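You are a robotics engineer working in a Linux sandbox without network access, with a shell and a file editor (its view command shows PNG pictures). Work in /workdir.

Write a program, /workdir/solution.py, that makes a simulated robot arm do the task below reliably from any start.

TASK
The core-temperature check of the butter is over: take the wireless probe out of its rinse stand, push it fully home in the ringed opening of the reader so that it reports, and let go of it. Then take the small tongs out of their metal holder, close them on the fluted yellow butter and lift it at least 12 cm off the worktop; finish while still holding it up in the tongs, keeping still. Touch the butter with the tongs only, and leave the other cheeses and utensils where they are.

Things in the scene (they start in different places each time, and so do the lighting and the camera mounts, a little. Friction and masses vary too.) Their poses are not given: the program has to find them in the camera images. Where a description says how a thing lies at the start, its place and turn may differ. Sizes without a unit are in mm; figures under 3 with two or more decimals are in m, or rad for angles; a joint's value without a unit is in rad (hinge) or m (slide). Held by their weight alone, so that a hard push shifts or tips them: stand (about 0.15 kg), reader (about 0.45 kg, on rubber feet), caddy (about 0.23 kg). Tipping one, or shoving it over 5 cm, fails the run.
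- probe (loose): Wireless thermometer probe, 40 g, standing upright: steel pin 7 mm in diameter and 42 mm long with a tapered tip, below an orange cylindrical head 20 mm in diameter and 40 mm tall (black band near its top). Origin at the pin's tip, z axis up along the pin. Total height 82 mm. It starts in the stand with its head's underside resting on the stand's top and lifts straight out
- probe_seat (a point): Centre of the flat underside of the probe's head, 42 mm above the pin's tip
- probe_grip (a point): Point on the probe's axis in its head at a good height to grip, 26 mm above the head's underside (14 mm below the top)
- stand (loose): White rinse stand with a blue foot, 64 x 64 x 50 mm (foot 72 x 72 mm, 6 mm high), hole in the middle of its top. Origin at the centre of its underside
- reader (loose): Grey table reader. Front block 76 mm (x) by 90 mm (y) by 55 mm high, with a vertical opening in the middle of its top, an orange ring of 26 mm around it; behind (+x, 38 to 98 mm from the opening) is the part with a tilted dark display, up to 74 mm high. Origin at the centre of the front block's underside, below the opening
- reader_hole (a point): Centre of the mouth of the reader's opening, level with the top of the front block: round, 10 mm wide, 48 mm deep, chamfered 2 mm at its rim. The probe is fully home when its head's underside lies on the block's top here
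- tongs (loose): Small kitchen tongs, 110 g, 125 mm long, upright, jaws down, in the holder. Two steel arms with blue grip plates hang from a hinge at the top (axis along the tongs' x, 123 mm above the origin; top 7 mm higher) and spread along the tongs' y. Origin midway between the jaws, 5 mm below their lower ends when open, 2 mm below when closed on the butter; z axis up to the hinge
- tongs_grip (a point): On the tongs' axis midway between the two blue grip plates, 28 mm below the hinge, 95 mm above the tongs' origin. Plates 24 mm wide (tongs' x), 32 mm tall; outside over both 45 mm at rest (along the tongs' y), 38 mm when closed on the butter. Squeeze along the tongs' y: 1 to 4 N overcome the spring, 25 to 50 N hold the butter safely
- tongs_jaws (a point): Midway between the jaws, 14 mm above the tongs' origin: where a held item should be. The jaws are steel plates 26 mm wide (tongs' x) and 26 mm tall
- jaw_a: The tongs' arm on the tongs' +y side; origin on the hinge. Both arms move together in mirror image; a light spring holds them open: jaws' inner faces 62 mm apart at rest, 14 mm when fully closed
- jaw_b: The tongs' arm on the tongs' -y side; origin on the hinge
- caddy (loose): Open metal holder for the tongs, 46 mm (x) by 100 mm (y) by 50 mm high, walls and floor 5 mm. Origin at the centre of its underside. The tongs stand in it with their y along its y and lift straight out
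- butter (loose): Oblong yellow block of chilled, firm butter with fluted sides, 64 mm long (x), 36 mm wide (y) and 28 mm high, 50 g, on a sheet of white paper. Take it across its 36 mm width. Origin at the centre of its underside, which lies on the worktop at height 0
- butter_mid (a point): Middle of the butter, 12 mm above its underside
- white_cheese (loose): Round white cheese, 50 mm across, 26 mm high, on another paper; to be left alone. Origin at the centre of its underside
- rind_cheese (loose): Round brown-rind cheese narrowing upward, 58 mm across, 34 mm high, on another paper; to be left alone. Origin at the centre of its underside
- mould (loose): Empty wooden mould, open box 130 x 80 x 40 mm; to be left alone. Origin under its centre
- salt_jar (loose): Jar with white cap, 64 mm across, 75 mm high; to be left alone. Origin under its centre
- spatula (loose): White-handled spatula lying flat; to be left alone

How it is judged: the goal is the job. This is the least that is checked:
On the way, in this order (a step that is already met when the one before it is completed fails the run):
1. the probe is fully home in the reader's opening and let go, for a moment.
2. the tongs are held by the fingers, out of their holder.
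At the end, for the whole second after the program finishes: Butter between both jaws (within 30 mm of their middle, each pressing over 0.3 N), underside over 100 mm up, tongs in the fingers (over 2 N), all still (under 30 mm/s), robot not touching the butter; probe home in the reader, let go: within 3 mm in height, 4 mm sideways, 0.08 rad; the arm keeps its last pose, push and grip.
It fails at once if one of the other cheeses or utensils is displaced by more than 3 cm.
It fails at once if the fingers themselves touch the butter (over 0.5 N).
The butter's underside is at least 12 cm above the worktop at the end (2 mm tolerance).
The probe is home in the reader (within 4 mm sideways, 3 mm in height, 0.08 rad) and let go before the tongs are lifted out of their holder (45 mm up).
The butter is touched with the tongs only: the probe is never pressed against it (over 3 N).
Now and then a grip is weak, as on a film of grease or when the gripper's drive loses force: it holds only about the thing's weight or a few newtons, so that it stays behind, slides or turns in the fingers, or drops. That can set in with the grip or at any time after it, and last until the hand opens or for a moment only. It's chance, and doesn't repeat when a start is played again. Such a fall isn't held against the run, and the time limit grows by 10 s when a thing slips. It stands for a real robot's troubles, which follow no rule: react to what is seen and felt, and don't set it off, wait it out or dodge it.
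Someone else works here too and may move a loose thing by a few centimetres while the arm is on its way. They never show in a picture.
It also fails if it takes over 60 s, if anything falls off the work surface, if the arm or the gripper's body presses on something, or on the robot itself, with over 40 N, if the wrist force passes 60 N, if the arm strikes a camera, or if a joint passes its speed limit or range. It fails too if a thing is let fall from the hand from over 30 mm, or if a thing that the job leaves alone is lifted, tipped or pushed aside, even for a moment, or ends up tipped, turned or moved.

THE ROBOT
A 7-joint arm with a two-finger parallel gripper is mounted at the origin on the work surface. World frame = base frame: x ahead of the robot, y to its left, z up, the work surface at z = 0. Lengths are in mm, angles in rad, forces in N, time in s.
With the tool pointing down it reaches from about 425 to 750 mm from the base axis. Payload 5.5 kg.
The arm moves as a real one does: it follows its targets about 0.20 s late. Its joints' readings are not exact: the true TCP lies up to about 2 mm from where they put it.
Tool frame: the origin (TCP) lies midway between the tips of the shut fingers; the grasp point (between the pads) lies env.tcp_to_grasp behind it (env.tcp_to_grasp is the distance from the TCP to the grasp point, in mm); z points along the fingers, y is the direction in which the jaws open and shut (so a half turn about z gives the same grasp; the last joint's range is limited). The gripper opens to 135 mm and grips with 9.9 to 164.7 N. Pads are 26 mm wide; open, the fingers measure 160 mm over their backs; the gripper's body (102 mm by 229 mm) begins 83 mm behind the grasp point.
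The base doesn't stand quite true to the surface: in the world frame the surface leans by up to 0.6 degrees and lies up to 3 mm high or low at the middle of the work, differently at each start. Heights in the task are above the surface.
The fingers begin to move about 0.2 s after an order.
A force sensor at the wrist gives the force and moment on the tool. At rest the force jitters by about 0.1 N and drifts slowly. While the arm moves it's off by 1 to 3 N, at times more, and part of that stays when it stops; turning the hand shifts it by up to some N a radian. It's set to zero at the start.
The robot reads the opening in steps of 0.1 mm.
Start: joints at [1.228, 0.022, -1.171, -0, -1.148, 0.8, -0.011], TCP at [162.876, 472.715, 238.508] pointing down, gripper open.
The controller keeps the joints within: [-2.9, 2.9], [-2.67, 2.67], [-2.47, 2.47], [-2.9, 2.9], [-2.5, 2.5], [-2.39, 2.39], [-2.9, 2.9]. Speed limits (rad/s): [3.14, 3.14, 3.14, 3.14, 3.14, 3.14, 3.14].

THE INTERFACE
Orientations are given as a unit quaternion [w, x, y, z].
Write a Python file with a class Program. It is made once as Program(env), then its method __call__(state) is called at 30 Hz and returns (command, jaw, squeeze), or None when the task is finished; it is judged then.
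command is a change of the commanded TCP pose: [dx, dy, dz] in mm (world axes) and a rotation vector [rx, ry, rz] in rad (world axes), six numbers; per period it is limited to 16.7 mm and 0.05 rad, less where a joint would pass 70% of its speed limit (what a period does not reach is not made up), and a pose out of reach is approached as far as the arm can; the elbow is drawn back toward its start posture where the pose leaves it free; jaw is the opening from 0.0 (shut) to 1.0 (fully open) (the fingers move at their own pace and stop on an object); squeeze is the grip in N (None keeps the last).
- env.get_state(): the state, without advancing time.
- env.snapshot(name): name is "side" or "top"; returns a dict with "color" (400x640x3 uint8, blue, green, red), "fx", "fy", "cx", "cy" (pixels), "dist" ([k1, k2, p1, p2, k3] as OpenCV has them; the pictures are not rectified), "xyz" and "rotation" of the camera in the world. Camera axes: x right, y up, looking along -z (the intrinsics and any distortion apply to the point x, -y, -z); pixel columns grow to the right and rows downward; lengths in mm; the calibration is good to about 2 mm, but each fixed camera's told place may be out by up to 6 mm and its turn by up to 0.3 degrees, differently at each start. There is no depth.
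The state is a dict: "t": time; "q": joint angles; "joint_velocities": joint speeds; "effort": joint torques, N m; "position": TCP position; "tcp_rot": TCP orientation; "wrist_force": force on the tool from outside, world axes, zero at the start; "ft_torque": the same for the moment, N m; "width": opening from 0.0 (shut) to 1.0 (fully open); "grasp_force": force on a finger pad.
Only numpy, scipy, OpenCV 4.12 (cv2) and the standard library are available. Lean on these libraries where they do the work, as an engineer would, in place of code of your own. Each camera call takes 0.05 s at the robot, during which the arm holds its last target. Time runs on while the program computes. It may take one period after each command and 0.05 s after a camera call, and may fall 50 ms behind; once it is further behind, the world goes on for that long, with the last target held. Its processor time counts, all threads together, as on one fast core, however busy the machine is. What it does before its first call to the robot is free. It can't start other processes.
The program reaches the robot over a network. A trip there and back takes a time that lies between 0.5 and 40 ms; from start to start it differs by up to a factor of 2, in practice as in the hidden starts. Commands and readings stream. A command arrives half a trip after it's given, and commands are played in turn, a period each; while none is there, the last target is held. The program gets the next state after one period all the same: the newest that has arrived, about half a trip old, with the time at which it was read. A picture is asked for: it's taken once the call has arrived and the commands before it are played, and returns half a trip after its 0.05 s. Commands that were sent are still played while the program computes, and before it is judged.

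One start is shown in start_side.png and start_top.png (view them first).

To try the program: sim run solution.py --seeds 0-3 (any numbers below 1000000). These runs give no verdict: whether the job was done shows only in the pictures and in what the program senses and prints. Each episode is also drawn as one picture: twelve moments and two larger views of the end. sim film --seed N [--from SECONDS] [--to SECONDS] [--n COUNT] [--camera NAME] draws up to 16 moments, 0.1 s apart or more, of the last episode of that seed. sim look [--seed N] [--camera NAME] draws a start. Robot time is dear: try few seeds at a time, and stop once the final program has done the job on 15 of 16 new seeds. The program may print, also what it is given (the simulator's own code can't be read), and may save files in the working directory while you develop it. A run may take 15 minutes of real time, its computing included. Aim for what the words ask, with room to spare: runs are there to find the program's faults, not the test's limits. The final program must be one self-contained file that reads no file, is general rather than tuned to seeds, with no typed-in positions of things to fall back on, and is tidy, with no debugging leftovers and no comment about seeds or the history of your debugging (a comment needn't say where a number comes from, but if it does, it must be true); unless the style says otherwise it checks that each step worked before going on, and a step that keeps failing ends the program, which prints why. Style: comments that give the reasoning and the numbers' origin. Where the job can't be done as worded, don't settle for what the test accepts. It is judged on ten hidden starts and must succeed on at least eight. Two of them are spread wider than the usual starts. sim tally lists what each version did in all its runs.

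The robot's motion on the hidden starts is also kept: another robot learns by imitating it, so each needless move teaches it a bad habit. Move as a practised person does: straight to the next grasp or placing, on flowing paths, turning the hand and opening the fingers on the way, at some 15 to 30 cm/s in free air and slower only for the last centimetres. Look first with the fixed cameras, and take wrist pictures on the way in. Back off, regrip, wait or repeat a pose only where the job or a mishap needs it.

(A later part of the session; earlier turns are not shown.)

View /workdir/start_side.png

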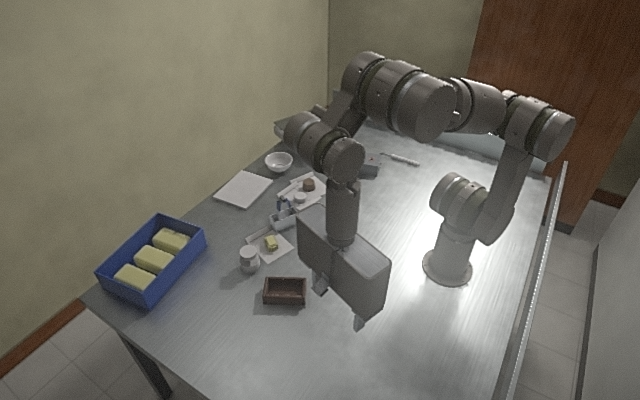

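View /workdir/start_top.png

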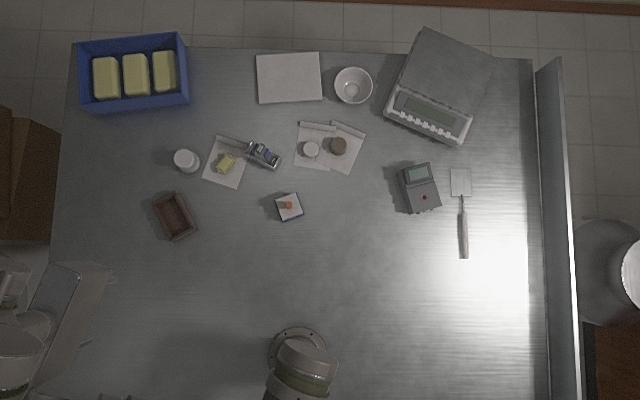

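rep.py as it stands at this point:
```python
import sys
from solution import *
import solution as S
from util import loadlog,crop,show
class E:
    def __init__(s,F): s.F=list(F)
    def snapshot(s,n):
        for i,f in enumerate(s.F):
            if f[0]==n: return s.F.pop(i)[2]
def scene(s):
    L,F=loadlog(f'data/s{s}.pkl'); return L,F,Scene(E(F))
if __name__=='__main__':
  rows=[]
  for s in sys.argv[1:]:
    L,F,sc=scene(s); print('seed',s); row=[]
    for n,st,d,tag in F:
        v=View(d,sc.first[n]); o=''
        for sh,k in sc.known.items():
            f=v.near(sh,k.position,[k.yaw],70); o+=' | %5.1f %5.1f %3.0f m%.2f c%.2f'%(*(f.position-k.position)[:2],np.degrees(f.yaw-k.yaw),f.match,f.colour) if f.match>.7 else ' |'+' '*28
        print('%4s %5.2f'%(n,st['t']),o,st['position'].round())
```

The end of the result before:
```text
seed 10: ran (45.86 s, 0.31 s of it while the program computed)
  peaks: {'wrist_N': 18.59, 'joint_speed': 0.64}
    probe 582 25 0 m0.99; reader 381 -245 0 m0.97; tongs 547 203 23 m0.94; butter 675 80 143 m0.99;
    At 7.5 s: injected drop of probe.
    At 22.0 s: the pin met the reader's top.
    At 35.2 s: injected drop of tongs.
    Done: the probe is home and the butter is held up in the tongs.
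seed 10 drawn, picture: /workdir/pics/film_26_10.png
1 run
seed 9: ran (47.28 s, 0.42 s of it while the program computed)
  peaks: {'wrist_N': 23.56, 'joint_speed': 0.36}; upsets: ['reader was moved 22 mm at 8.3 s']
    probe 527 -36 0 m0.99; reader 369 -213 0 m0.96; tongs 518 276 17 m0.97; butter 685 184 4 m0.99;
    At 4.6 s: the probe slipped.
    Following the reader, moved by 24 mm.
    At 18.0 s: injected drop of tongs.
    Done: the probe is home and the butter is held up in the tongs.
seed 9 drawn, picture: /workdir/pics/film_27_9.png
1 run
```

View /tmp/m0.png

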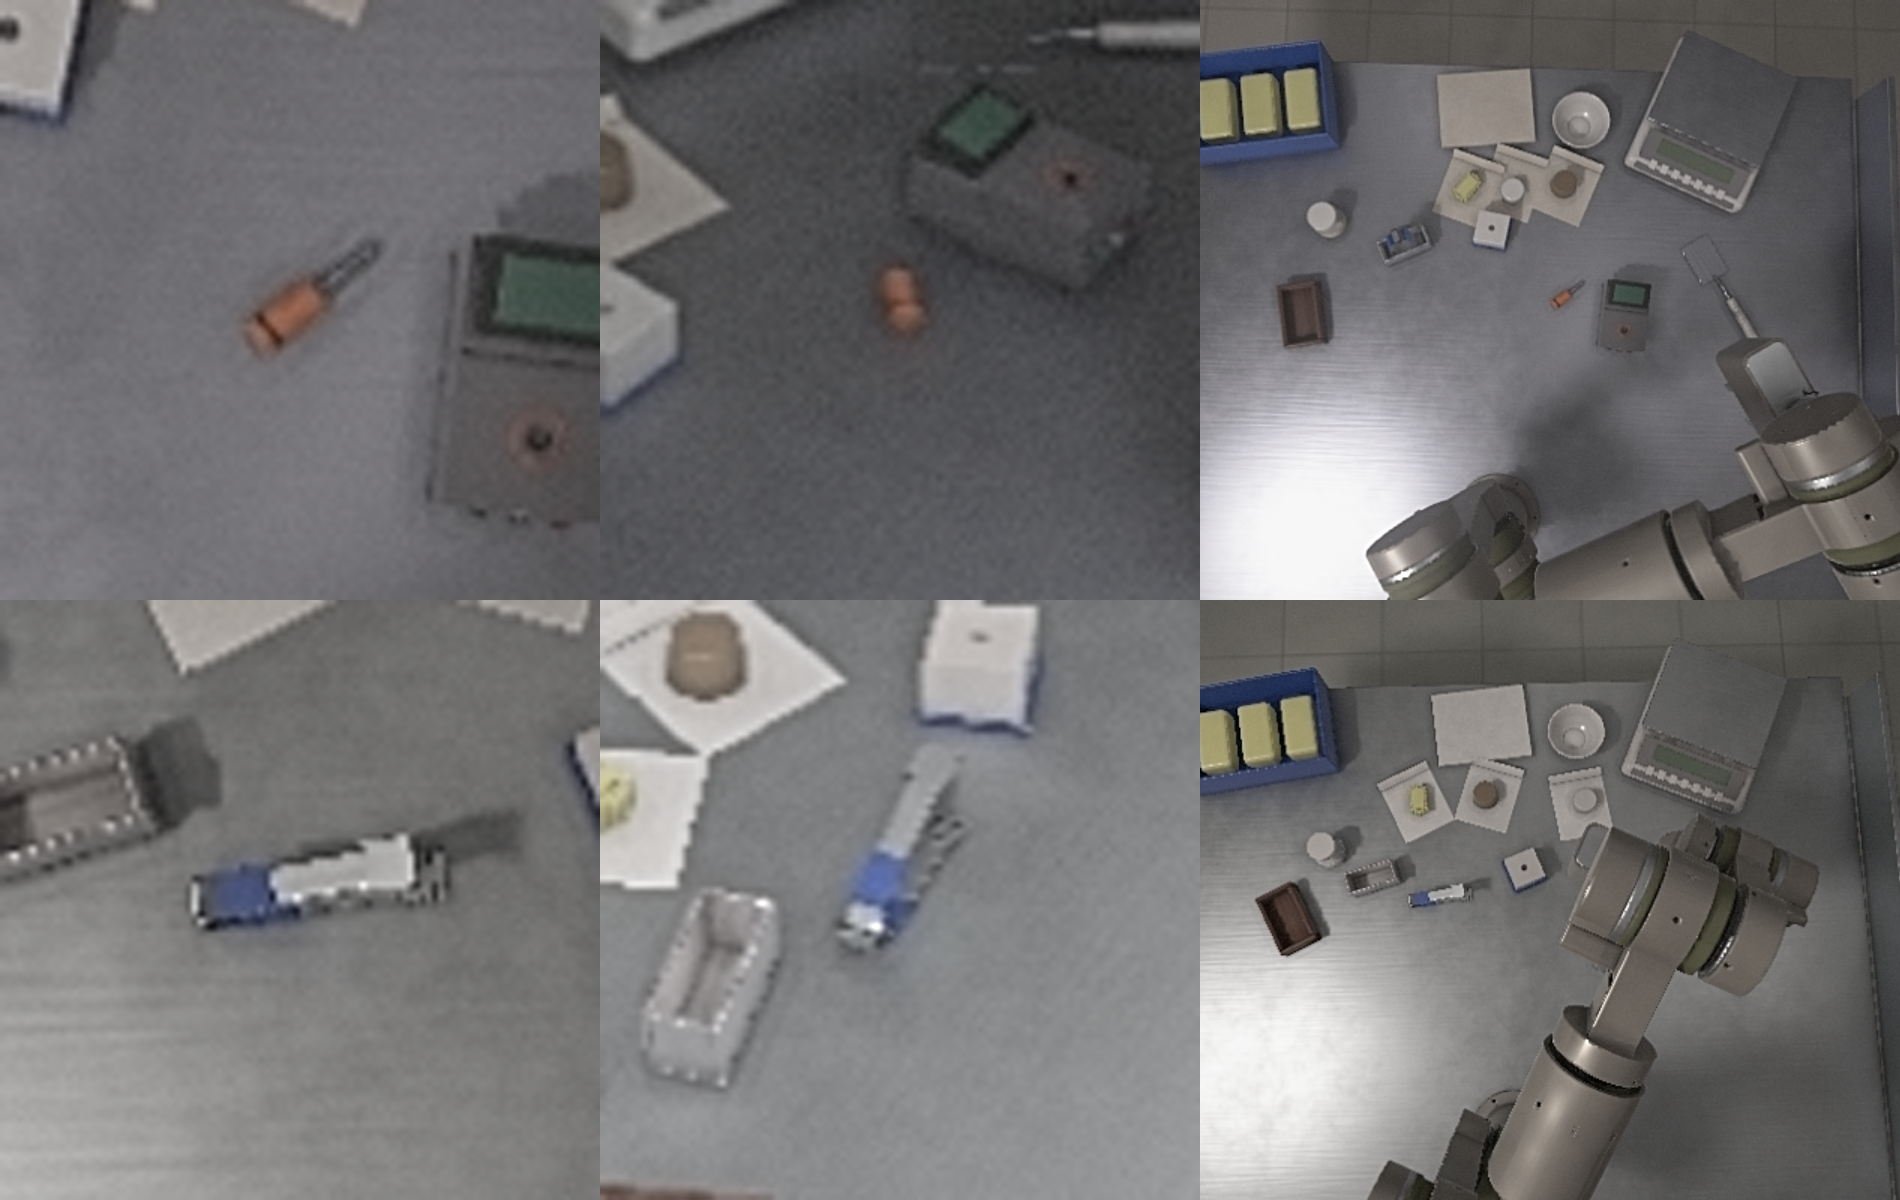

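```bash
cd /workdir; export OMP_NUM_THREADS=1; python3 - <<'E'
from rep import *
L,F,sc=scene(109); show(L,4,7.2,3)
for s in (107,207,110,109,1,4,10,12,13,14):
    L,F,sc=scene(s)
    for f in F:
        if f[0]=='side' and (f[3] in('dock_probe/move',) or 'probe/back_out' in f[3] or (s<100 and f is F[-1])):
            p=sc.known[READER].position+26*UP; r=View(f[2],sc.first['side']).near(PROBE,p,[0],15); print(s,r.position-p,round(r.match,2),round(r.colour,2))
E
cat solution.py | sed -n 1,60p; sed -n '290,$p' solution.py
```

```text
4.02 e/take_probe/grip/wait [527.7 -35.4  65.6] [-0.3 -0.6 -1.1] F [-2.0 -0.8 -0.3] M [ 3.1  0.6 -4.7] w 34.2/0.0 g 0.0
4.12 e/take_probe/grip/wait [527.8 -35.4  65.4] [-0.3 -0.6 -0.9] F [-2.4 -0.3  1.5] M [13.8  7.7 -4.3] w 19.6/0.0 g 12.0
4.22 robe/insert_probe/move [527.8 -35.4  65.4] [-0.4 -0.6  4.5] F [-2.6 -0.5  3.4] M [12.6 15.5 -4.7] w 19.6/0.0 g 12.0
4.32 robe/insert_probe/move [527.8 -35.4  65.3] [-0.4 -0.6 24.3] F [-2.2 -0.9 -0.3] M [ 3.6  3.9 -4.3] w 19.9/0.0 g 3.8
4.42 robe/insert_probe/move [529.4 -35.5  68.1] [-2.0 -0.5 43.5] F [-0.9 -0.1 -2.4] M [ -3.1 -11.7  -4.6] w 19.9/0.0 g 2.3
4.52 robe/insert_probe/move [528.1 -35.4  82.1] [-0.7 -0.6 51.5] F [-2.7 -0.6 -1.4] M [ 4.4  4.2 -5.0] w 19.8/0.0 g 2.3
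4.62 wait [528.4 -35.4 102.6] [-3.3 -3.1 44.2] F [-2.4 -1.0 -0.0] M [ 4.3 -1.3 -5.0] w 4.8/0.0 g 0.0
4.72 wait [528.6 -36.3 122.8] [-3.4 -2.2 23.9] F [ 0.2 -1.9  1.1] M [ 2.3 -1.8 -4.0] w 0.6/0.0 g 0.0
4.82 wait [527.1 -37.3 135.9] [-2.0 -1.2 10.8] F [-1.7 -1.6  1.1] M [ 2.9  2.3 -5.0] w 0.5/0.0 g 0.0
4.92 e/withdraw/let_go/wait [526.2 -37.8 142.0] [-1.0 -0.8  4.8] F [-2.1 -0.7  0.9] M [ 3.2  1.0 -6.1] w 0.5/56.0 g 0.0
5.02 e/withdraw/let_go/wait [525.7 -37.9 144.6] [-0.6 -0.6  2.1] F [-2.2 -1.4 -0.4] M [ 3.2  1.9 -5.8] w 0.5/56.0 g 0.0
5.12 e/withdraw/let_go/wait [525.5 -38.0 145.8] [-0.3 -0.6  0.9] F [-2.4 -1.0 -0.0] M [ 3.4  1.4 -5.1] w 0.5/56.0 g 0.0
5.22 ithdraw/to_height/move [525.4 -38.0 146.5] [-0.3 -0.6  5.6] F [-2.1 -1.2 -0.2] M [ 4.6  1.2 -5.2] w 13.0/56.0 g 0.0
5.32 ithdraw/to_height/move [525.3 -38.0 147.7] [-0.2 -0.6 13.9] F [-1.9 -1.7 -1.7] M [ 4.9 -0.0 -4.9] w 32.2/56.0 g 0.0
5.42 er_probe/withdraw/wait [525.2 -37.9 153.2] [-0.1 -0.6  8.8] F [-1.4 -1.1 -0.2] M [ 2.9  0.6 -4.6] w 50.8/56.0 g 0.0
5.52 er_probe/withdraw/wait [525.5 -38.0 158.9] [-0.4 -0.6  3.1] F [-2.8 -1.0  1.2] M [ 3.9  0.9 -4.9] w 55.3/56.0 g 0.0
5.62 er_probe/withdraw/wait [525.6 -38.0 161.3] [-0.4 -0.6  0.7] F [-2.1 -1.2  0.1] M [ 3.8  1.7 -5.7] w 56.0/56.0 g 0.0
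5.83 /take_probe/reach/move [525.3 -38.6 162.5] [ 1.8  2.2 -5.8] F [-2.0 -1.7 -0.4] M [ 2.2  1.8 -4.9] w 56.0/56.0 g 0.0
5.92 /take_probe/reach/move [525.3 -38.7 162.5] [  2.2   2.7 -20.9] F [-2.4 -1.4 -0.3] M [ 4.7  1.3 -5.1] w 56.0/56.0 g 0.0
6.03 /take_probe/reach/move [524.1 -38.6 160.4] [  3.3   2.6 -33.7] F [-1.3 -0.6  1.5] M [ 3.4  5.5 -5.3] w 56.0/56.0 g 0.0
6.12 /take_probe/reach/move [525.6 -38.7 149.6] [  1.9   2.7 -37.9] F [-1.9 -1.5  0.6] M [ 3.5  2.3 -5.9] w 56.0/56.0 g 0.0
6.28 /take_probe/reach/move [527.1 -37.9 128.4] [  0.3   1.9 -31.8] F [-1.9 -1.3 -0.1] M [ 3.7  2.9 -5.1] w 56.0/56.0 g 0.0
6.38 /take_probe/reach/move [527.3 -37.2 115.3] [  0.2   1.2 -33.1] F [-1.8 -1.4 -0.7] M [ 3.0  1.2 -4.1] w 56.0/56.0 g 0.0
6.47 /take_probe/reach/move [527.5 -36.7 100.8] [ -0.1   0.7 -28.7] F [-1.0 -1.0 -0.5] M [ 5.1 -0.4 -4.7] w 56.0/56.0 g 0.0
6.58 /take_probe/reach/move [527.4 -36.4  87.1] [  0.0   0.4 -21.6] F [-2.1 -0.1 -0.8] M [ 3.7  1.1 -5.3] w 56.0/56.0 g 0.0
6.67 e/take_probe/grip/wait [527.4 -36.2  76.5] [  0.1   0.2 -12.0] F [-2.4 -0.2 -1.1] M [ 4.9  0.0 -4.8] w 56.0/0.0 g 0.0
6.83 e/take_probe/grip/wait [527.4 -36.1  67.9] [ 0.0  0.1 -3.4] F [-1.9 -1.1 -0.3] M [ 3.5  1.8 -5.3] w 56.0/0.0 g 0.0
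6.92 e/take_probe/grip/wait [527.5 -36.1  66.2] [-0.1  0.1 -1.7] F [-2.1 -1.5  0.0] M [ 2.6  1.7 -5.8] w 46.4/0.0 g 0.0
7.03 e/take_probe/grip/wait [527.7 -36.1  65.6] [-0.2  0.1 -1.1] F [-2.3 -1.4 -0.6] M [ 2.5  1.1 -5.8] w 27.6/0.0 g 0.0
7.12 e/take_probe/grip/wait [527.7 -36.1  65.4] [-0.2  0.1 -0.9] F [-2.5 -1.6  1.8] M [ 0.3  8.7 -6.7] w 19.6/0.0 g 12.0
107 [ 3.0 -0.6  0.0] 0.98 0.28
207 [ 4.3  2.1  0.0] 0.98 0.27
110 [ 3.2  3.1  0.0] 0.99 0.31
109 [-19.3  -6.8   0.0] 0.99 0.37
1 [-4.6 15.1 -0.0] 0.9 0.1
1 [ 0.1  4.2  0.0] 0.99 0.29
4 [  0.2  10.1   0.0] 0.9 0.13
4 [ 2.2  0.3  0.0] 0.99 0.3
10 [ 3.2  3.1  0.0] 0.99 0.31
10 [ 3.4  2.2  0.0] 0.99 0.28
12 [-2.2 11.1  0.0] 0.71 0.05
12 [ 3.8  5.4  0.0] 0.98 0.13
13 [-18.8 -10.8   0.0] 0.88 0.12
13 [-14.9 -21.6   0.0] 0.99 0.37
14 [-4.0 13.6 -0.0] 0.85 0.07
14 [ 2.0  0.3  0.0] 0.98 0.24
"""Put the probe home in its reader, then lift the butter with the tongs.

Seeing: the things are only 7 to 20 pixels across, but each has its own colour,
so a small surface model is fitted to a colour-difference picture. The bolt holes
in the robot's own foot correct the cameras' told poses. The top camera finds
everything at the start. The arm hides that view from about 25 cm away, so the side
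camera, which sees under the hand, checks each target again on the way in.

Moving: one velocity law (Program.move) gives lift, travel and descent as a single
rounded path, and its goal may change under way.

Lengths are in mm, angles in rad, forces in N and times in s.
"""
from collections import deque, namedtuple

import cv2
import numpy as np
from scipy import ndimage
from scipy.optimize import least_squares, nnls
from scipy.spatial.transform import Rotation
from scipy.special import expit

cv2.setNumThreads(1)  # the time of all threads is counted, and the patches are small

UP = np.array([0.0, 0.0, 1.0])
PERIOD = 1 / 30
FULL_OPENING = 135.0

SPEED = 270.0         # in free air
RISE_SPEED = 220.0
ACCELERATION = 800.0  # under a tenth of g: little load on the lightly held tongs
TURN_SPEED = 1.1
CRUISE = 162.0        # over the tallest thing, the 130 mm tongs, with 3 cm to spare
ATTEMPTS = 4

PROBE_SEAT = 26.0     # from the grip point down to the head's underside
PIN = 42.0
PROBE_OPENING = 56.0  # 18 mm clear of the head on each side
# 12 N holds the 40 g probe many times over, yet lets it slide in the pads well before
# the wrist's 60 N limit if the pin misses the opening.
PROBE_SQUEEZE = 12.0
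# The weakest squeeze (9.9 N) would shut the tongs, so they are carried by opening:
# the pads meet the plates at 48 mm and the jaws meet the butter at 37.6 mm (both
# measured). In between, the spring's 1.5 N holds them by friction. At 44 mm the jaws
# are about 52 mm apart, 8 mm clear of the butter on each side.
TONGS_CARRY = 44.0
TONGS_SQUEEZE = 40.0  # inside the 25 to 50 N that hold the butter safely
TONGS_LENGTH = 95.0   # from the grip point down to the tongs' origin
TONGS_OPENING = 72.0  # 12 mm clear of the plates on each side
# Heights of the TCP that clear the docked probe (95 mm) and the tongs' hinge (130 mm).
TO_TONGS = dict(leave=120, cruise=180, enter=150)
# The TCP's height with the jaws' ends 6 to 9 mm above the worktop, which allows for its lean.
AT_BUTTER = 87.5
BUTTER_LIFT = 155.0   # 120 mm are asked


class Mishap(Exception):
    """A step did not work and may be tried again."""


        weight = weight / (weight + 0.03 * weight.max() + 1e-9) + 1e-9

        def contrast(values):
            return (values - np.average(values, -1, weight ** 2, keepdims=True)) * weight

        seen = contrast(self.tint(shape, window).ravel())
        # The light shades each face differently, but none may simply drop out.
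        count = len(shape.faces)
        alike = 0.25 * (np.eye(count) - 1 / count)

        def pose(x):
            return position + [x[0], x[1], 0], yaw + (x[2] / 20 if turning else 0)

        def model(x):
            faces = contrast(self.draw(shape, *pose(x), window).reshape(count, -1)).T
            shades = nnls(np.vstack([faces, alike * np.linalg.norm(faces)]), np.r_[seen, np.zeros(count)])[0]
            return faces @ shades

        best = least_squares(lambda x: model(x) - seen, np.zeros(2 + turning),
                             method="lm", ftol=1e-3, max_nfev=24)
        return Sighting(*pose(best.x), 1 - 2 * best.cost / (seen @ seen + 1e-9),
                        np.ptp(model(best.x)) / (self.image[window].mean() + 20))

    def near(self, shape, position, yaws, radius):
        """The best sighting within `radius` of a place. A single yaw is taken as known."""
        rim = self.project([position + about_z(a) @ [radius, 0, 0] for a in np.arange(12) * np.pi / 6])
        centre = self.project(position)[0]
        guesses = []
        for yaw in yaws:
            pixels = self.outline(shape, position, yaw)
            inner, outer = self.window(pixels, 4), self.window(pixels, 4 + abs(rim - centre).max())
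            unshifted = np.array([inner[1].start - outer[1].start, inner[0].start - outer[0].start])
            template = np.float32(self.draw(shape, position, yaw, inner).sum(0))
            template /= np.linalg.norm(template - template.mean()) + 1e-9
            tint = self.tint(shape, outer)
            # Both the likeness and the strength of the colour count.
            score = (cv2.matchTemplate(tint, template, cv2.TM_CCOEFF_NORMED) ** 4
                     * cv2.matchTemplate(tint, template, cv2.TM_CCOEFF))
            inside = cv2.fillConvexPoly(np.zeros(score.shape, np.uint8), np.int32(np.round(rim - centre + unshifted)), 1)
            _, top, _, place = cv2.minMaxLoc(score, inside)
            guesses.append((top, yaw, place - unshifted))
        _, yaw, shift = max(guesses, key=lambda guess: guess[0])
        return self.fit(shape, self.at_height(centre + shift, position[2]), yaw, turning=len(yaws) > 1)

    def find(self, shape):
        """The best sighting anywhere in or near the arm's reach, or None."""
        tint = self.tint(shape, np.s_[:, :])
        size = 3 if shape.oblong else 2
        blobs = cv2.GaussianBlur(tint, (0, 0), size) - cv2.GaussianBlur(tint, (0, 0), 2 * size)
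        v, u = np.nonzero((blobs == cv2.dilate(blobs, np.ones((13, 13)))) & (blobs > 0.7))
        places = (self.at_height((u[k], v[k]), shape.height) for k in np.argsort(-blobs[v, u]))
        places = [p for p in places if p[0] > 100 and 280 < across(p) < 830][:8]
        yaws = np.arange(6) * np.pi / 6 if shape.oblong else [0.0]
        sightings = [self.near(shape, place, yaws, 25) for place in places]
        return max(filter(shape.accepts, sightings), key=lambda s: s.match ** 6 * s.colour, default=None)

    def edges(self):
        grey = np.log(self.image.mean(2, dtype=np.float32) + 10)
        return cv2.magnitude(cv2.Sobel(grey, -1, 1, 0), cv2.Sobel(grey, -1, 0, 1))

    def heading(self, shape, position, before):
        """The yaw of a fallen thing. Its steel end has no colour, but shows as new edges."""
        new = (self.edges() - cv2.dilate(before.edges(), np.ones((3, 3)))).clip(0, 1)
        start, end, half_width = shape.tail
        tail = rectangle((-(start + end) / 2, 0, 0), (end - start, 0, 0), (0, 2 * half_width, 0), 3)[:, :3]

        def evidence(yaw):
            pixels = self.project(tail @ about_z(yaw).T + position)
            return ndimage.map_coordinates(new, pixels.T[::-1], order=1).mean()

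        return max(np.radians(np.arange(0, 360, 4)), key=evidence)


class Scene:
    """Where the things are, kept up to date from both cameras."""

    def __init__(self, env):
        self.env = env
        self.first = {}
        for camera, bolts in BOLTS.items():
            self.first[camera] = View(env.snapshot(camera))
            self.first[camera].register(bolts)
        self.known = {}
        for shape in (PROBE, READER, TONGS, BUTTER):
            self.known[shape] = self.first["top"].find(shape)
            if self.known[shape] is None:
                raise Failure(f"the {shape.name} is not to be seen")
        self.ties = {}      # for things that both cameras saw in their first place
        self.moved = set()  # things that have left it
        self.tie(self.first["side"])

    def look(self, camera):
        return View(self.env.snapshot(camera), self.first[camera])

    def side_error(self, position):
        """What the side camera adds to a position, going by the nearest tied things."""
        if not self.ties:
            return np.zeros(3)
        ties = self.ties.values()
        weights = [1 / ((across(t.position - position) + 40) * (1.01 - t.match)) ** 2 for t in ties]
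        return np.average([t.error for t in ties], 0, weights)

    def from_side(self, view, shape, position, radius):
        """A side camera sighting near a place, its error taken out, or None."""
        error = self.side_error(position)
        seen = view.near(shape, position + error, [self.known[shape].yaw], radius)
        return seen._replace(position=seen.position - error) if shape.accepts(seen) else None

    def tie(self, view):
        """Note the side camera's error at the things that it sees still in their places.

        That error is much the same everywhere, so a thing that disagrees with the others
        has been moved. A partly hidden thing is seen a little off, so the clearest sighting
        of each is the one kept.
        """
        fresh = {}
        for shape, known in self.known.items():
            if shape not in self.moved:
                seen = view.near(shape, known.position, [known.yaw], 12)
                if shape.accepts(seen) and across(seen.position - known.position) < 15:
                    fresh[shape] = Tie(known.position, seen.position - known.position, seen.match)
        usual = np.median([np.zeros(3), *(t.error for t in {**fresh, **self.ties}.values())], 0)
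        for shape, tie in fresh.items():
            if across(tie.error - usual) < 8 and (shape not in self.ties or tie.match > self.ties[shape].match):
                self.ties[shape] = tie

    def follow(self, shape, scatter=9.5):
        """Look from the side whether a thing has been moved; if so, note where to."""
        view, known = self.look("side"), self.known[shape]
        if shape is PROBE:  # the first look that the hand does not block
            self.tie(view)
        seen = self.from_side(view, shape, known.position, 65)
        if seen is None or across(seen.position - known.position) < scatter:
            return False
        print(f"Following the {shape.name}, moved by {across(seen.position - known.position):.0f} mm.")
        if shape.oblong:  # it may have been turned as well
            turned = view.fit(shape, seen.position + self.side_error(seen.position), seen.yaw, turning=True)
            if turned.match > 0.95:
                seen = seen._replace(yaw=turned.yaw)
        self.known[shape] = seen
        self.moved.add(shape)
        return True

    def refresh(self, shape):
        """Find a thing again from above, while the arm stands aside."""
        known = self.known[shape]
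        yaws = np.arange(6) * np.pi / 6 if shape.oblong else [0.0]
        seen = self.look("top").near(shape, known.position, yaws, 120 if shape is BUTTER else 50)
        if shape.accepts(seen) and seen.match > 0.9:
            self.known[shape] = seen
            self.moved.add(shape)

    def stands_at(self, shape, position):
        """Whether the side camera sees the thing upright at this place."""
        seen = self.from_side(self.look("side"), shape, position, 15)
        return seen is not None and across(seen.position - position) < 12

    def find_dropped(self, thing, place):
        """How a thing dropped near a place has come to rest, as (shape, sighting)."""
< truncated lines 266-446 >
... self.lookout(shape, look_height)
        if not (yield from self.move(goal, watch=lambda: look() or self.landed(8), **path)):
            yield from self.halt()
            yield from self.to_height(self.position[2] + 10)
            raise Mishap(f"the way to the {shape.name} is blocked")

    def landed(self, force):
        return self.velocity[2] < 0 and self.jolt()[2] > force

    def grip(self, shape, squeeze):
        """Close on a thing and make sure of it."""
        self.opening, self.squeeze = 0.0, squeeze
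        widths = []

        def stopped():  # the fingers only start after 0.2 s
            widths.append(self.width)
            return len(widths) > 9 and widths[-3] - widths[-1] < 0.3 and widths[0] - widths[-1] > 1

        yield from self.wait(1.2, stopped)
        if not self.feels(shape):
            raise Mishap(f"the grip did not take the {shape.name}")
        self.held = shape

    def let_go(self, opening):
        self.held, self.opening, closed = None, opening, self.width
        yield from self.wait(0.6, lambda: self.width > min(closed + 3, opening - 1))

    def withdraw(self, opening):
        """After a mishap: put down whatever still hangs in the fingers, and rise clear."""
        if self.width > 5 and self.state["grasp_force"] > 0.3:
            # Even held by their very top, the tongs touch down no higher than at 125 mm.
            yield from self.to_height(50, sink=lambda height: np.interp(height, [80, 110], [18, 120]),
                                      watch=lambda: self.landed(5))
            yield from self.halt()
        yield from self.let_go(opening)
        yield from self.to_height(max(CRUISE, self.position[2]))
        yield from self.wait(0.3)

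    def swing(self, position, turn, **path):
        """A move that may meet a joint's limit, where commands are lost: check it, and make up."""
        for _ in range(3):
            yield from self.move(lambda: (position, turn), **path)
            yield from self.wait(0.6)
            reached = from_wxyz(self.state["tcp_rot"])
            if np.linalg.norm(self.actual - position) < 3 and (turn * reached.inv()).magnitude() < 0.02:
                return
            self.position, self.turn = np.array(self.actual), reached
        raise Failure("the arm cannot take the pose that the fallen thing needs")

    def stand_aside(self):
        """Swing to the right, out of both cameras' view of the place, and look from above."""
        angle = bearing(self.position) - 0.75
        goal = about_z(angle) @ [500, 0, max(200, self.position[2])], pointing_down(angle)
        yield from self.move(lambda: goal, leave=CRUISE - 5, cruise=200)
        yield from self.wait(0.25)

    def pick_up_fallen(self, thing, shape, seen, opening, destination):
        """Take a lying thing so that a quarter turn of the hand stands it upright.

        Returns that turn of the tool, and the vector from the thing's grip point to the TCP
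        once turned. The hand leans 28 degrees one way to take it, which keeps the gripper's
        body above the stand and the reader, and so 62 degrees the other way afterward.
        """
        axis = about_z(seen.yaw)[:, 0]
        hinge = np.cross(UP, axis)
        turn = (Rotation.from_rotvec(np.radians(28) * hinge)
                * pointing_down(nearest_half_turn(seen.yaw, bearing(seen.position))))
        at = seen.position + turn.apply(self.pad * UP)
        ground = seen.position[2] - shape.height
        self.opening = opening
        yield from self.swing(np.r_[at[:2], ground + 85], turn, cruise=CRUISE, enter=CRUISE)
        # Feel for the surface with the fingers' corners, slowly, as something may be in the way.
        yield from self.to_height(ground - 5, sink=lambda height: np.interp(height, [18, 28], [11, 28]),
                                  watch=lambda: self.landed(5))
        yield from self.halt()
        touched = self.position[2]
        if touched > ground + 16:
            yield from self.to_height(CRUISE)
            raise Mishap(f"there is no room for the fingers beside the fallen {thing.name}")
        yield from self.to_height(max(touched + 2.5, at[2]))
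        self.opening, self.squeeze = 0.0, 30.0  # firm, as its weight now acts on a lever
        yield from self.wait(0.8)
        if not self.feels(thing):
            raise Mishap(f"the grip did not take the fallen {thing.name}")
        self.held = thing
        hold = self.position - seen.position
        yield from self.to_height(CRUISE)
        # Lean to the left or right as seen from the base: inward the wrist would meet the
        # arm's own shoulder, outward it would be out of reach.
        lean = nearest_half_turn(bearing(destination) + np.pi / 2, bearing(-axis))
        righting = Rotation.from_rotvec((lean - bearing(-axis)) * UP) * Rotation.from_rotvec(-np.pi / 2 * hinge)
        return righting * turn, righting.apply(hold)

    def back_out(self):
        """Draw the leaning hand off what it has set down, and point it down again."""
        away = self.position - self.turn.apply(45 * UP), self.turn
        yield from self.move(lambda: away)
        jaws = self.turn.apply([0, 1, 0])
        yield from self.swing(np.r_[self.position[:2], 200], pointing_down(bearing(jaws) - np.pi / 2), leave=170)

    # ------------------------------------------------------------ the probe

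    def dock_probe(self, again):
        if again and (yield from self.recover_probe()):
            return
        yield from self.take_probe()
        yield from self.insert_probe(self.turn, (PROBE_SEAT - self.pad) * UP)
        yield from self.let_go(TONGS_OPENING)
        # The probe is checked on the way to the tongs, once the fingers no longer hide it.
        yield from self.move(self.at_tongs, watch=lambda: self.actual[2] > 135, **TO_TONGS)
        if not self.probe_is_home():
            raise Mishap("the probe is not standing in the reader")

    def recover_probe(self):
        """Find the probe after a mishap. True once it is home, False if it is in its stand."""
        known, place = self.scene.known, self.position
        yield from self.withdraw(PROBE_OPENING)
        if self.probe_is_home():
            return True
        if self.scene.stands_at(PROBE, known[PROBE].position):
            return False
        yield from self.stand_aside()
        shape, seen = self.scene.find_dropped(PROBE, place)
        if shape is PROBE:
            known[PROBE] = seen
            return across(seen.position - known[READER].position) < 45
        self.scene.refresh(READER)
        turn, hold = yield from self.pick_up_fallen(PROBE, shape, seen, 40.0, known[READER].position)
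        hold = hold + PROBE_SEAT * UP
        yield from self.swing(known[READER].position + hold + (PIN + 55) * UP, turn)
        self.squeeze = PROBE_SQUEEZE
        yield from self.insert_probe(turn, hold)
        yield from self.let_go(34.0)  # a leaning finger may be next to the display
        yield from self.back_out()
        if not self.probe_is_home():
            raise Mishap("the probe is not standing in the reader")
        return True

    def probe_is_home(self):
        return self.scene.stands_at(PROBE, self.scene.known[READER].position + PROBE_SEAT * UP)

    def take_probe(self):
        known = self.scene.known
        # With the jaws 50 degrees off the side camera's line of sight, it sees between them.
        turn = pointing_down(bearing(self.scene.first["side"].eye - known[PROBE].position) - np.radians(140))
        self.opening = PROBE_OPENING
        yield from self.reach(PROBE, lambda: (known[PROBE].position - self.pad * UP, turn), 150,
                              cruise=CRUISE, enter=120)
        # The hand has to stand while it closes, which is a free moment to tie the cameras.
        self.opening = 0.0
        yield from self.step()
        self.scene.moved.add(PROBE)
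        self.scene.tie(self.scene.look("side"))
        yield from self.grip(PROBE, PROBE_SQUEEZE)

    def insert_probe(self, turn, hold):
        """Carry the probe to the reader and push it home. `hold` leads from its seat to the TCP."""
        home = READER.height + hold[2]
        mouth = home + PIN
        beyond = 10.0  # aim past the seat: the worktop's height is only known to a few mm

        top = None     # the TCP's height when the pin has met the reader's top

        def sink(height):
            # Moderate into the mouth, brisk down the bore, and a crawl onto the seat, where
            # the force grows by some 40 N per mm. A search crawls too, or its taps would
            # work the probe askew in the fingers.
            if top is not None and self.position[2] > top - 9:
                return 14
            return np.interp(height - beyond, [5, 13, 30, 36, 46, 62], [14, 70, 70, 35, 35, 110])

        def goal():
            return self.scene.known[READER].position + aim + hold - beyond * UP, turn

        def outside():
            # A probe that has slid down in the fingers seats up to 25 mm early; a pin
            # that meets the reader's top stops about 42 mm early.
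            return self.actual[2] > home + 28

        def stopped():  # the chamfer is allowed a harder push, to guide the pin
            return look() or self.landed(13 if outside() and top is None else 6)

        # The chamfer and the pin's taper catch about 5 mm of error; a ring of tries doubles that.
        tries = [about_z(a) @ [0, 6, 0] for a in np.radians([0, 180, 120, 60, -60, -120])]
        aim, look = np.zeros(3), self.lookout(READER, mouth + 60)
        path = dict(leave=mouth + 22, cruise=mouth + 50, enter=mouth + 22)
        for attempt in range(9):
            yield from self.move(goal, sink=sink, watch=stopped, **path)
            yield from self.halt()
            if not outside():
                return
            print(f"At {self.state['t']:.1f} s: the pin met the reader's top.")
            top = self.actual[2]
            path = dict(leave=top + 3, enter=top + 7)
            if attempt == 0:
                yield from self.to_height(mouth + 45)
                yield from self.wait(0.3)
                moved = self.scene.follow(READER, scatter=5)
                yield from self.to_height(top + 12)
                if moved:
                    continue
            if not tries:
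                break
            aim = tries.pop(0)
        yield from self.to_height(mouth + 10)
        raise Failure("the pin does not find the reader's opening")

    # ------------------------------------------------------------ the tongs and the butter

    def over(self, shape, height):
        """The tool pointing down at a height over an oblong thing, its jaws across it."""
        seen = self.scene.known[shape]
        yaw = nearest_half_turn(seen.yaw, bearing(seen.position))  # keeps the last joint in range
        return np.r_[seen.position[:2], height], pointing_down(yaw)

    def at_tongs(self):
        return self.over(TONGS, self.scene.known[TONGS].position[2] - self.pad)

    def serve_butter(self, again):
        if again:
            yield from self.recover_tongs()
        if self.held is None:
            yield from self.take_tongs()
        if self.held is TONGS:
            yield from self.take_butter()
        yield from self.lift_butter()

    def recover_tongs(self):
        """Take stock after a mishap, until the tongs are in the hand or stand ready."""
        if self.feels(BUTTER):  # the grip only faltered
            self.held = BUTTER
            return
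        place = self.position
        # Shut on nothing or still open, they are held properly and only the butter is amiss.
        if self.feels(TONGS) and (28 < self.width <= 34.5 or self.opening == TONGS_CARRY):
            self.held = TONGS
            yield from self.stand_aside()
            self.scene.refresh(BUTTER)
            yield from self.ease_tongs_open()
            return
        yield from self.withdraw(TONGS_OPENING)
        first = self.scene.known[TONGS].position
        if self.scene.stands_at(TONGS, first):
            return
        yield from self.stand_aside()
        shape, seen = self.scene.find_dropped(TONGS, place)
        if shape is not TONGS:
            yield from self.stand_tongs_up(shape, seen)
            yield from self.stand_aside()
            shape, seen = self.scene.find_dropped(TONGS, seen.position)
            if shape is not TONGS:
                raise Mishap("the tongs fell over again")
        if across(seen.position - first) < 25:  # on the holder's floor rather than the worktop
            seen.position[2] = first[2]
        self.scene.known[TONGS] = seen
        self.scene.refresh(BUTTER)

    def stand_tongs_up(self, shape, seen):
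        """Stand fallen tongs on their open jaws where their plates lay, to be taken from above."""
        turn, hold = yield from self.pick_up_fallen(TONGS, shape, seen, 66.0, seen.position)
        standing = np.r_[seen.position[:2], TONGS_LENGTH - 5] + hold
        yield from self.swing(standing + 110 * UP, turn)
        yield from self.to_height(standing[2] + 14)
        if self.width > 27:  # held by the plates' faces, and so squeezed shut
            yield from self.ease_tongs_open()
        yield from self.to_height(standing[2] - 12, sink=lambda height: 14, watch=lambda: self.landed(3))
        yield from self.halt()
        yield from self.let_go(TONGS_OPENING)
        yield from self.back_out()

    def ease_tongs_open(self):
        """Open slowly enough for the spring to keep the plates against the pads."""
        for self.opening in np.linspace(self.width, TONGS_CARRY, 24):
            yield from self.step()
        yield from self.wait(0.2)

    def take_tongs(self):
        self.opening = TONGS_OPENING
        yield from self.reach(TONGS, self.at_tongs, 180, **TO_TONGS)
        self.opening = TONGS_CARRY
        yield from self.wait(1.0, lambda: self.width < TONGS_CARRY + 0.6)
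        if not self.feels(TONGS):
            raise Mishap("the grip did not take the tongs")
        self.held = TONGS

    def take_butter(self):
        # 66 mm above their working height the jaws clear the holder, at 110 mm everything else.
        yield from self.reach(BUTTER, lambda: self.over(BUTTER, AT_BUTTER), AT_BUTTER + 88,
                              leave=AT_BUTTER + 66, cruise=AT_BUTTER + 110, enter=AT_BUTTER + 56)
        yield from self.wait(0.1)  # the fingers have little way to go: let the arm arrive first
        yield from self.grip(BUTTER, TONGS_SQUEEZE)

    def lift_butter(self):
        # Straight up, unless that is at the edge of the arm's reach.
        goal = np.r_[at_most(self.position[:2], 720), AT_BUTTER + BUTTER_LIFT], self.turn
        yield from self.move(lambda: goal, leave=AT_BUTTER + 90)
        yield from self.wait(0.6)  # the arm comes to rest, and the grip is felt meanwhile
        if self.actual[2] < AT_BUTTER + BUTTER_LIFT - 20:
            raise Failure("the arm cannot lift the butter high enough")
```

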